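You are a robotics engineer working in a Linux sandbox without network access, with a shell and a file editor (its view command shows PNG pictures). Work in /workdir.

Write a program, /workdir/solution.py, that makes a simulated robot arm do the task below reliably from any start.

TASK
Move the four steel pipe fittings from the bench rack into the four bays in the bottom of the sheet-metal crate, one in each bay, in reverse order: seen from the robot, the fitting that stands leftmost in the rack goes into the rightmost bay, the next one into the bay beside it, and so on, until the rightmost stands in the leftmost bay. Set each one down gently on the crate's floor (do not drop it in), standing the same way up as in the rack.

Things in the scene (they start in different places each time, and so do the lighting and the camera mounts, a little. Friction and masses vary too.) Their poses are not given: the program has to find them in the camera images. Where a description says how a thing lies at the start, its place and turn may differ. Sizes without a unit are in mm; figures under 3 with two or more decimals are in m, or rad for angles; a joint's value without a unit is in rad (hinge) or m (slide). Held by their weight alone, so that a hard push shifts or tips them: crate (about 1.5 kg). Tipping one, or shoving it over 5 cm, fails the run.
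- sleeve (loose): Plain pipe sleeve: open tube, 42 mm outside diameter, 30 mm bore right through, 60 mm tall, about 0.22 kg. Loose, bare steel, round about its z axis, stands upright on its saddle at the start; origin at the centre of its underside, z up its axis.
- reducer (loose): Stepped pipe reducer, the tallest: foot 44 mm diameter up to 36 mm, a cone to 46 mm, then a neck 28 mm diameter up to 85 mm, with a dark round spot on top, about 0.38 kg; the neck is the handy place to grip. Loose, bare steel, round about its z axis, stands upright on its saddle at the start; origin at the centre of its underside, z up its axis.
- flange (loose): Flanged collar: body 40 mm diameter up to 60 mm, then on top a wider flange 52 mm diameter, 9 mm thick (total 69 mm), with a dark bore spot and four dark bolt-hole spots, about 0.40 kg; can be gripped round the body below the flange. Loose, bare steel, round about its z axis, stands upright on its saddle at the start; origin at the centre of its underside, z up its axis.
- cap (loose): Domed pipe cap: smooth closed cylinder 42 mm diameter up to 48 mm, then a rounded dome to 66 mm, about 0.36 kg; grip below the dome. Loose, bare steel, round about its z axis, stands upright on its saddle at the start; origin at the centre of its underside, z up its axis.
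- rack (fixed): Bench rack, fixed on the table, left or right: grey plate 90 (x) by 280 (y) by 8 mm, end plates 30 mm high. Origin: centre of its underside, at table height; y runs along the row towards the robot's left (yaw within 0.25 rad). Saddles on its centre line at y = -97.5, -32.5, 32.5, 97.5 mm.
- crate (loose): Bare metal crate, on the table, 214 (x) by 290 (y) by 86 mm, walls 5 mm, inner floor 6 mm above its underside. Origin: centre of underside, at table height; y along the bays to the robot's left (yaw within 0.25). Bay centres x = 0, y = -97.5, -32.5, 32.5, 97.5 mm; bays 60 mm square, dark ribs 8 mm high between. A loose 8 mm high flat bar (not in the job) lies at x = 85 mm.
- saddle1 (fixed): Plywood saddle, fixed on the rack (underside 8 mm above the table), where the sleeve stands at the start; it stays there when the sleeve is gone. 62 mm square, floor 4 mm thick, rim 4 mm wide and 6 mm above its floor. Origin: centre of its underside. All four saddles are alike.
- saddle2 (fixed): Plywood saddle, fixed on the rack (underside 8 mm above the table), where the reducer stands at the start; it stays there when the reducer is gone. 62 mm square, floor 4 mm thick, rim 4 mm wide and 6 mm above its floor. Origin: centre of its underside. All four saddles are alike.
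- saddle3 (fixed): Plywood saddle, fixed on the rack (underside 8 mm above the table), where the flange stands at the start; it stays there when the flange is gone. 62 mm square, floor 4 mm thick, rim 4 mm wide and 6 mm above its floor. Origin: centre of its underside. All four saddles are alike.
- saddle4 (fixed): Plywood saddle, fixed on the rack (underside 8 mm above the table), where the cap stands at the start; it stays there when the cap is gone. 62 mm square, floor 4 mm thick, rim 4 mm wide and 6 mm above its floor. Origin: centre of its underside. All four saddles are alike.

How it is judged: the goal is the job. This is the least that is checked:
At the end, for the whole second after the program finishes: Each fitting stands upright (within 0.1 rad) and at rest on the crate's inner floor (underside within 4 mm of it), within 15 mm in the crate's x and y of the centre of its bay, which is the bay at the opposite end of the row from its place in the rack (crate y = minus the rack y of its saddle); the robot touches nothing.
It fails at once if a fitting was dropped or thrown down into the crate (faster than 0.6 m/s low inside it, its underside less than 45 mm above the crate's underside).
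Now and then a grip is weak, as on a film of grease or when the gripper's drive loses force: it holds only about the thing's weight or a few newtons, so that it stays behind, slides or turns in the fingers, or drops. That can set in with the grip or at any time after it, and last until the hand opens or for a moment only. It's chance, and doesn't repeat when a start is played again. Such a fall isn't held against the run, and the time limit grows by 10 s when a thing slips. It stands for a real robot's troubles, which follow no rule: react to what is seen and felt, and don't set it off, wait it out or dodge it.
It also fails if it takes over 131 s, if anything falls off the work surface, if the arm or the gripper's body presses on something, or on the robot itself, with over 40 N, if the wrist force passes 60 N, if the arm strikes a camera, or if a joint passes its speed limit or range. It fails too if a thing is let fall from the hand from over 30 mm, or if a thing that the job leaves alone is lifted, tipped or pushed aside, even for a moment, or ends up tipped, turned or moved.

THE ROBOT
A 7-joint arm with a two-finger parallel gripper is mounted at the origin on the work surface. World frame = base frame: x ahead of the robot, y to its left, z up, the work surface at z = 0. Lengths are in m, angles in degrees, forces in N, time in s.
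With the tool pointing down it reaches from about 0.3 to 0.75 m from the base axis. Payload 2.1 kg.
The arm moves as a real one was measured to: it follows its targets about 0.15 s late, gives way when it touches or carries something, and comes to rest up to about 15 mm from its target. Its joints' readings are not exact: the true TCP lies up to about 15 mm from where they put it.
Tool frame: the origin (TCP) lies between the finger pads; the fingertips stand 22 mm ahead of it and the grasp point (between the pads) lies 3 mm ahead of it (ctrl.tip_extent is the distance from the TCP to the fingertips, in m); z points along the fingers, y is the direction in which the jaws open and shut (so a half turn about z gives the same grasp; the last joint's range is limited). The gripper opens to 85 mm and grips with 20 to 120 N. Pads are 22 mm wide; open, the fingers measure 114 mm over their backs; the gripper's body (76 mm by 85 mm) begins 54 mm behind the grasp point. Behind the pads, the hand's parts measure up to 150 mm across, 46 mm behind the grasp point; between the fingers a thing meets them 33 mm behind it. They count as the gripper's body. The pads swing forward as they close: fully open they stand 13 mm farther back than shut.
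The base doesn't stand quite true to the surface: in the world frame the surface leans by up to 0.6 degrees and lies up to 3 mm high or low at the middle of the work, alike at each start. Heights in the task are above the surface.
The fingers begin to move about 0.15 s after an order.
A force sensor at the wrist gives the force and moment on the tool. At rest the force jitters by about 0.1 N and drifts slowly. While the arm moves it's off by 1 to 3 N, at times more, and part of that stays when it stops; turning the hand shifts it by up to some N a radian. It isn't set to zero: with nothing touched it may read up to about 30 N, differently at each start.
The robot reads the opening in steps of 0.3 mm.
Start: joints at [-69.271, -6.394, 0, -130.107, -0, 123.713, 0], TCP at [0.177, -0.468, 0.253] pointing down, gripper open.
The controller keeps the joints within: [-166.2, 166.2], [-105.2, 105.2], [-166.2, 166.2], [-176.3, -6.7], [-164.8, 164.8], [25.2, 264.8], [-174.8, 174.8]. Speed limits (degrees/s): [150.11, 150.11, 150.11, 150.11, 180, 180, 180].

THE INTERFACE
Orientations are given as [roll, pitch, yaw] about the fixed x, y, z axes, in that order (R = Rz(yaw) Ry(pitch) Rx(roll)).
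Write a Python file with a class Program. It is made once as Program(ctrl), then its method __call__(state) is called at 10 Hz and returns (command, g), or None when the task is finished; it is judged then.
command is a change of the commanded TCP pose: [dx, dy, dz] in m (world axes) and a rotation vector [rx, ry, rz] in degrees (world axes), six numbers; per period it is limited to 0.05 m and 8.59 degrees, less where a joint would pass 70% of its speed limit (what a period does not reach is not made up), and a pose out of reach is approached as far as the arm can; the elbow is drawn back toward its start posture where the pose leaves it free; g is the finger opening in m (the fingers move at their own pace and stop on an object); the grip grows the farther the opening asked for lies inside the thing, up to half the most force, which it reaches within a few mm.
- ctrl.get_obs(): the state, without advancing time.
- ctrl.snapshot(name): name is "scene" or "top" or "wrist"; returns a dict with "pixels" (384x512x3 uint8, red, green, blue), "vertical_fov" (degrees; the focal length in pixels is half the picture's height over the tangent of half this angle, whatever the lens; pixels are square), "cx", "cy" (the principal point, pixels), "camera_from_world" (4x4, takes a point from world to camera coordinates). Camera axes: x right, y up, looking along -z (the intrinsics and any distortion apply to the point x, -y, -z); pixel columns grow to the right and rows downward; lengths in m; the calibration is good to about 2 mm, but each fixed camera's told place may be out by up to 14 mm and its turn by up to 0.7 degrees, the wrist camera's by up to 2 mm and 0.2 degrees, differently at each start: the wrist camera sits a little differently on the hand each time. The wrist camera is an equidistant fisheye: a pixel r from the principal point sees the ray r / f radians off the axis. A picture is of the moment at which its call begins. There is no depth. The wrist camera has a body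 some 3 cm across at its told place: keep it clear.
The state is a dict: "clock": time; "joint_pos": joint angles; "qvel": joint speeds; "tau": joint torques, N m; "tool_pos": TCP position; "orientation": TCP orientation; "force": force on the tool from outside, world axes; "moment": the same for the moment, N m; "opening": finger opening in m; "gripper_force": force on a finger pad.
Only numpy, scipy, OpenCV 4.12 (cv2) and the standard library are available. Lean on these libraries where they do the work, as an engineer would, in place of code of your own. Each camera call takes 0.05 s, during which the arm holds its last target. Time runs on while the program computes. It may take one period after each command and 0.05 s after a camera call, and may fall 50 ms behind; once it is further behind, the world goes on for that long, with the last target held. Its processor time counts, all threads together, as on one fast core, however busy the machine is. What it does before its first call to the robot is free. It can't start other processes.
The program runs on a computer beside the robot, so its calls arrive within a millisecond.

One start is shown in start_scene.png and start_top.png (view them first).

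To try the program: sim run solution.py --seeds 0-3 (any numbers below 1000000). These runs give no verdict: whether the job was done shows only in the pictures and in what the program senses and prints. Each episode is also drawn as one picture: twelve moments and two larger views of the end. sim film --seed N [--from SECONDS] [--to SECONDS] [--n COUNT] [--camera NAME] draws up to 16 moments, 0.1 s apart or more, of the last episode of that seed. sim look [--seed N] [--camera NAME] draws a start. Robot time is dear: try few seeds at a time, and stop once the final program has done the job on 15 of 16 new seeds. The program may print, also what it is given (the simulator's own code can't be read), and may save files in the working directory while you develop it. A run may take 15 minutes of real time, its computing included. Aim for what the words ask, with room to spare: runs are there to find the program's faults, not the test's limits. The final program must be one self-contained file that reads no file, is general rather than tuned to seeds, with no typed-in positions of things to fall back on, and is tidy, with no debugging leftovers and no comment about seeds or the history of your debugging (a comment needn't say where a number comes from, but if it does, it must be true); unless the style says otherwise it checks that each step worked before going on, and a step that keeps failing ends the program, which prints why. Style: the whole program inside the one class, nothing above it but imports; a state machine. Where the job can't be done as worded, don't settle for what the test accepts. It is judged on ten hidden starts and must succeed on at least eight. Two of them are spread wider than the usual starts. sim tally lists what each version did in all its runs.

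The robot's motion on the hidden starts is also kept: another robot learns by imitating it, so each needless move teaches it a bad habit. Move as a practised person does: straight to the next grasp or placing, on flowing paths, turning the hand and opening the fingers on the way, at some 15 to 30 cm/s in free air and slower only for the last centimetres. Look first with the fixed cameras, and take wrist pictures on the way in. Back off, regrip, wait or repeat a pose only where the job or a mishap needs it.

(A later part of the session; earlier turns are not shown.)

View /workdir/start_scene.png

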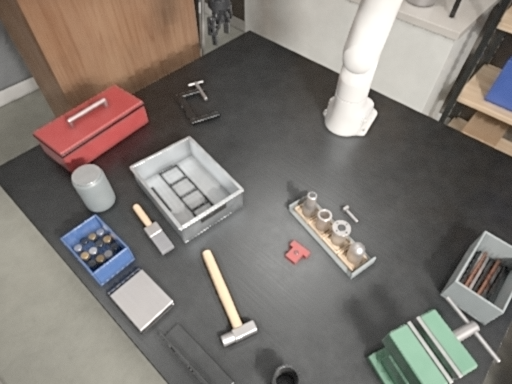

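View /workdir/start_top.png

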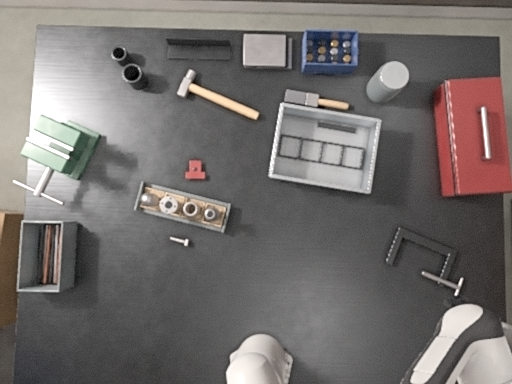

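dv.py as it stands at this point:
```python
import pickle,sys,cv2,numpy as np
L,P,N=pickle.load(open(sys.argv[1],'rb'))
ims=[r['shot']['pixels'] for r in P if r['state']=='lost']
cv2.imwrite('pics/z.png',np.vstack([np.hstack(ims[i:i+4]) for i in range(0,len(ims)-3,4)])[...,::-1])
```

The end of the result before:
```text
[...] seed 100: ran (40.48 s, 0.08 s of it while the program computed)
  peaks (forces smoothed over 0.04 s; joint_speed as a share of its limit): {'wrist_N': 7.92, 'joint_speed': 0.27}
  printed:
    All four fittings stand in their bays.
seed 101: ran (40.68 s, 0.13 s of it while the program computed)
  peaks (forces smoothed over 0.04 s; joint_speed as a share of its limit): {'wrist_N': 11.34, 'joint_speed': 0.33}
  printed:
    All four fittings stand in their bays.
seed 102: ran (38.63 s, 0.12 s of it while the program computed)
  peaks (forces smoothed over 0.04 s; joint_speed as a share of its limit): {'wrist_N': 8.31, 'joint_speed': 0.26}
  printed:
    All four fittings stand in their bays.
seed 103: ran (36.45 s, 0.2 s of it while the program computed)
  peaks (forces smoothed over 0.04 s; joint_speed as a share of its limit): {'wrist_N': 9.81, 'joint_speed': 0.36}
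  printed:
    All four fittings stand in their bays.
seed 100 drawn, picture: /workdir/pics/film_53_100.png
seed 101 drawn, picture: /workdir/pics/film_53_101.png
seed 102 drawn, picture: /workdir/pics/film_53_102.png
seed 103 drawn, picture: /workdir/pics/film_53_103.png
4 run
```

```bash
cd /workdir && cat > chk.py <<'E'
import sys,glob,os,subprocess,re,cv2,numpy as np
rows=[]
for s in sys.argv[1:]:
    out=subprocess.run(['sim','look','--seed',s,'--camera','top'],capture_output=True,text=True).stdout
    st=cv2.resize(cv2.imread(re.search(r'/\S+\.png',out).group()),(1200,900),interpolation=cv2.INTER_CUBIC)
    f=cv2.imread(max(glob.glob('pics/film_*_%s.png'%s),key=os.path.getmtime))
    en=cv2.resize(f[675:,600:],(1200,900),interpolation=cv2.INTER_CUBIC);w=cv2.resize(f[675:,:600],(1200,900),interpolation=cv2.INTER_CUBIC)
    r=np.hstack([st[230:650,220:1000],en[230:650,220:1000],w[330:750,420:780]]);cv2.putText(r,s,(5,30),0,1,(0,255,255),2);rows.append(r)
cv2.imwrite('pics/z.png',np.vstack(rows))
E
python3 chk.py 100 101 102 103
```

View /workdir/pics/z.png

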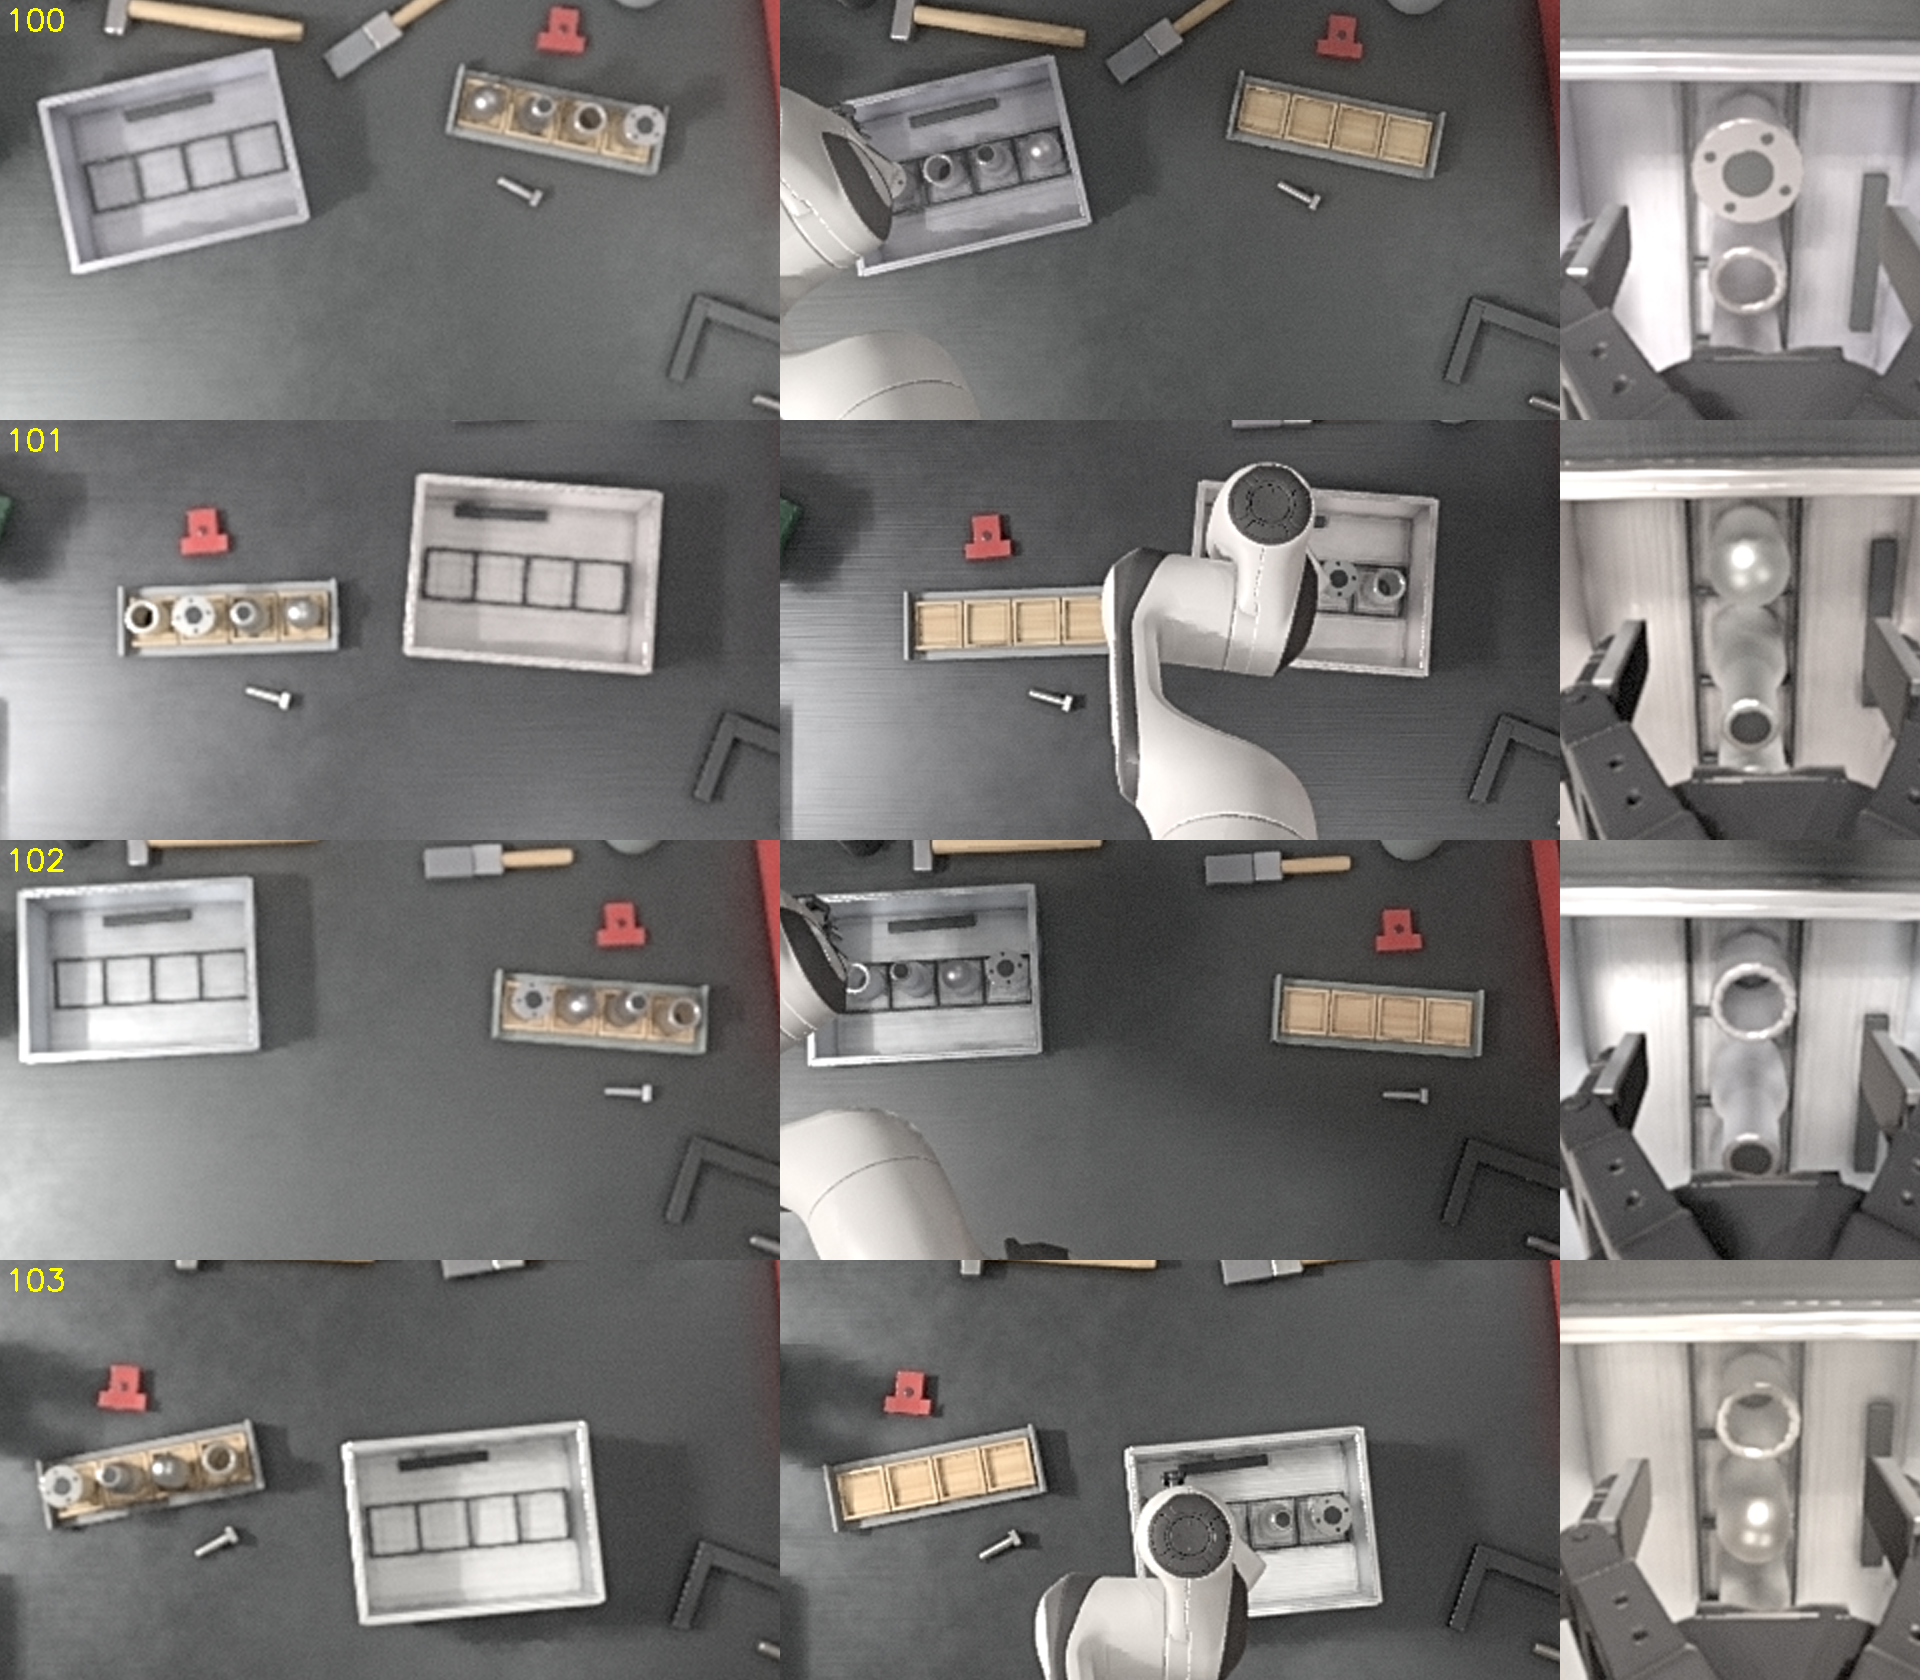

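```bash
cd /workdir && sim run solution.py --seeds 104-107 | grep -v drawn; python3 chk.py 104 105 106 107
```

View /workdir/pics/z.png

```text
seed 104: ran (37.3 s, 0.15 s of it while the program computed)
  peaks (forces smoothed over 0.04 s; joint_speed as a share of its limit): {'wrist_N': 10.71, 'joint_speed': 0.3}
  printed:
    All four fittings stand in their bays.
seed 105: ran (36.13 s, 0.13 s of it while the program computed)
  peaks (forces smoothed over 0.04 s; joint_speed as a share of its limit): {'wrist_N': 7.53, 'joint_speed': 0.25}
  printed:
    All four fittings stand in their bays.
seed 106: ran (35.57 s, 0.12 s of it while the program computed)
  peaks (forces smoothed over 0.04 s; joint_speed as a share of its limit): {'wrist_N': 8.51, 'joint_speed': 0.32}
  printed:
    All four fittings stand in their bays.
seed 107: ran (34.32 s, 0.07 s of it while the program computed)
  peaks (forces smoothed over 0.04 s; joint_speed as a share of its limit): {'wrist_N': 9.67, 'joint_speed': 0.28}
  printed:
    All four fittings stand in their bays.
4 run
```

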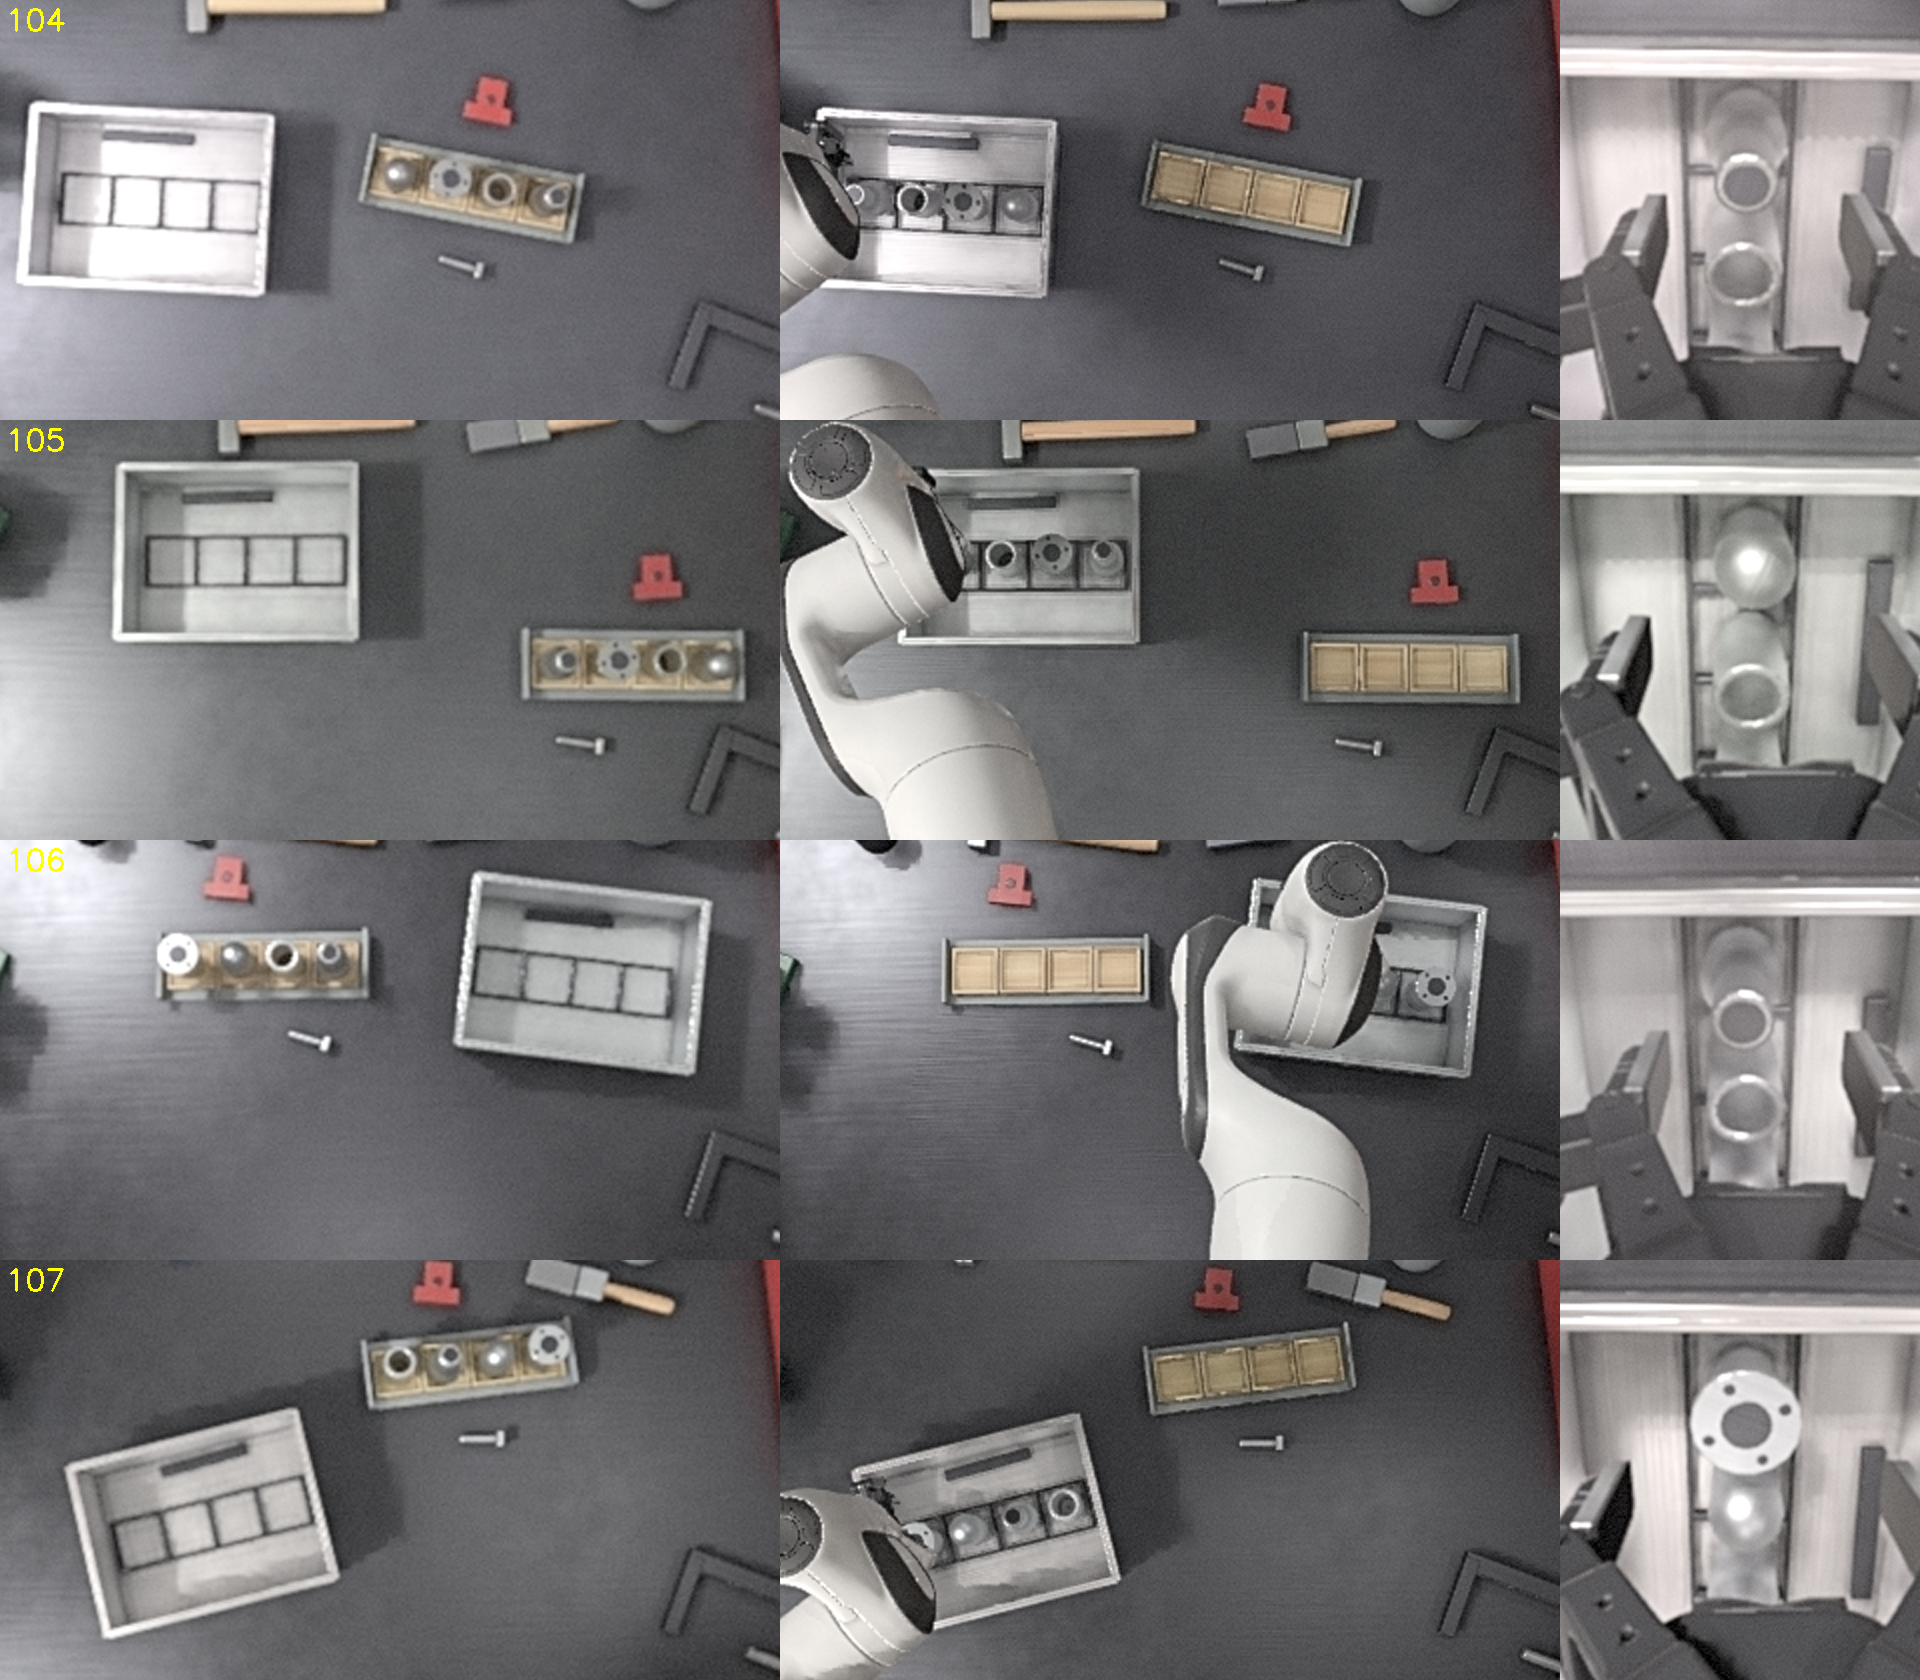

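```bash
cd /workdir && sim run solution.py --seeds 108-111 | grep -v drawn; python3 chk.py 108 109 110 111
```

View /workdir/pics/z.png

```text
seed 108: ran (35.54 s, 0.09 s of it while the program computed)
  peaks (forces smoothed over 0.04 s; joint_speed as a share of its limit): {'wrist_N': 10.78, 'joint_speed': 0.26}
  printed:
    All four fittings stand in their bays.
seed 109: ran (33.58 s, 0.08 s of it while the program computed)
  peaks (forces smoothed over 0.04 s; joint_speed as a share of its limit): {'wrist_N': 11.59, 'joint_speed': 0.34}
  printed:
    All four fittings stand in their bays.
seed 110: ran (39.28 s, 0.08 s of it while the program computed)
  peaks (forces smoothed over 0.04 s; joint_speed as a share of its limit): {'wrist_N': 10.84, 'joint_speed': 0.5}
  printed:
    All four fittings stand in their bays.
seed 111: ran (33.58 s, 0.08 s of it while the program computed)
  peaks (forces smoothed over 0.04 s; joint_speed as a share of its limit): {'wrist_N': 10.7, 'joint_speed': 0.28}
  printed:
    All four fittings stand in their bays.
4 run
```

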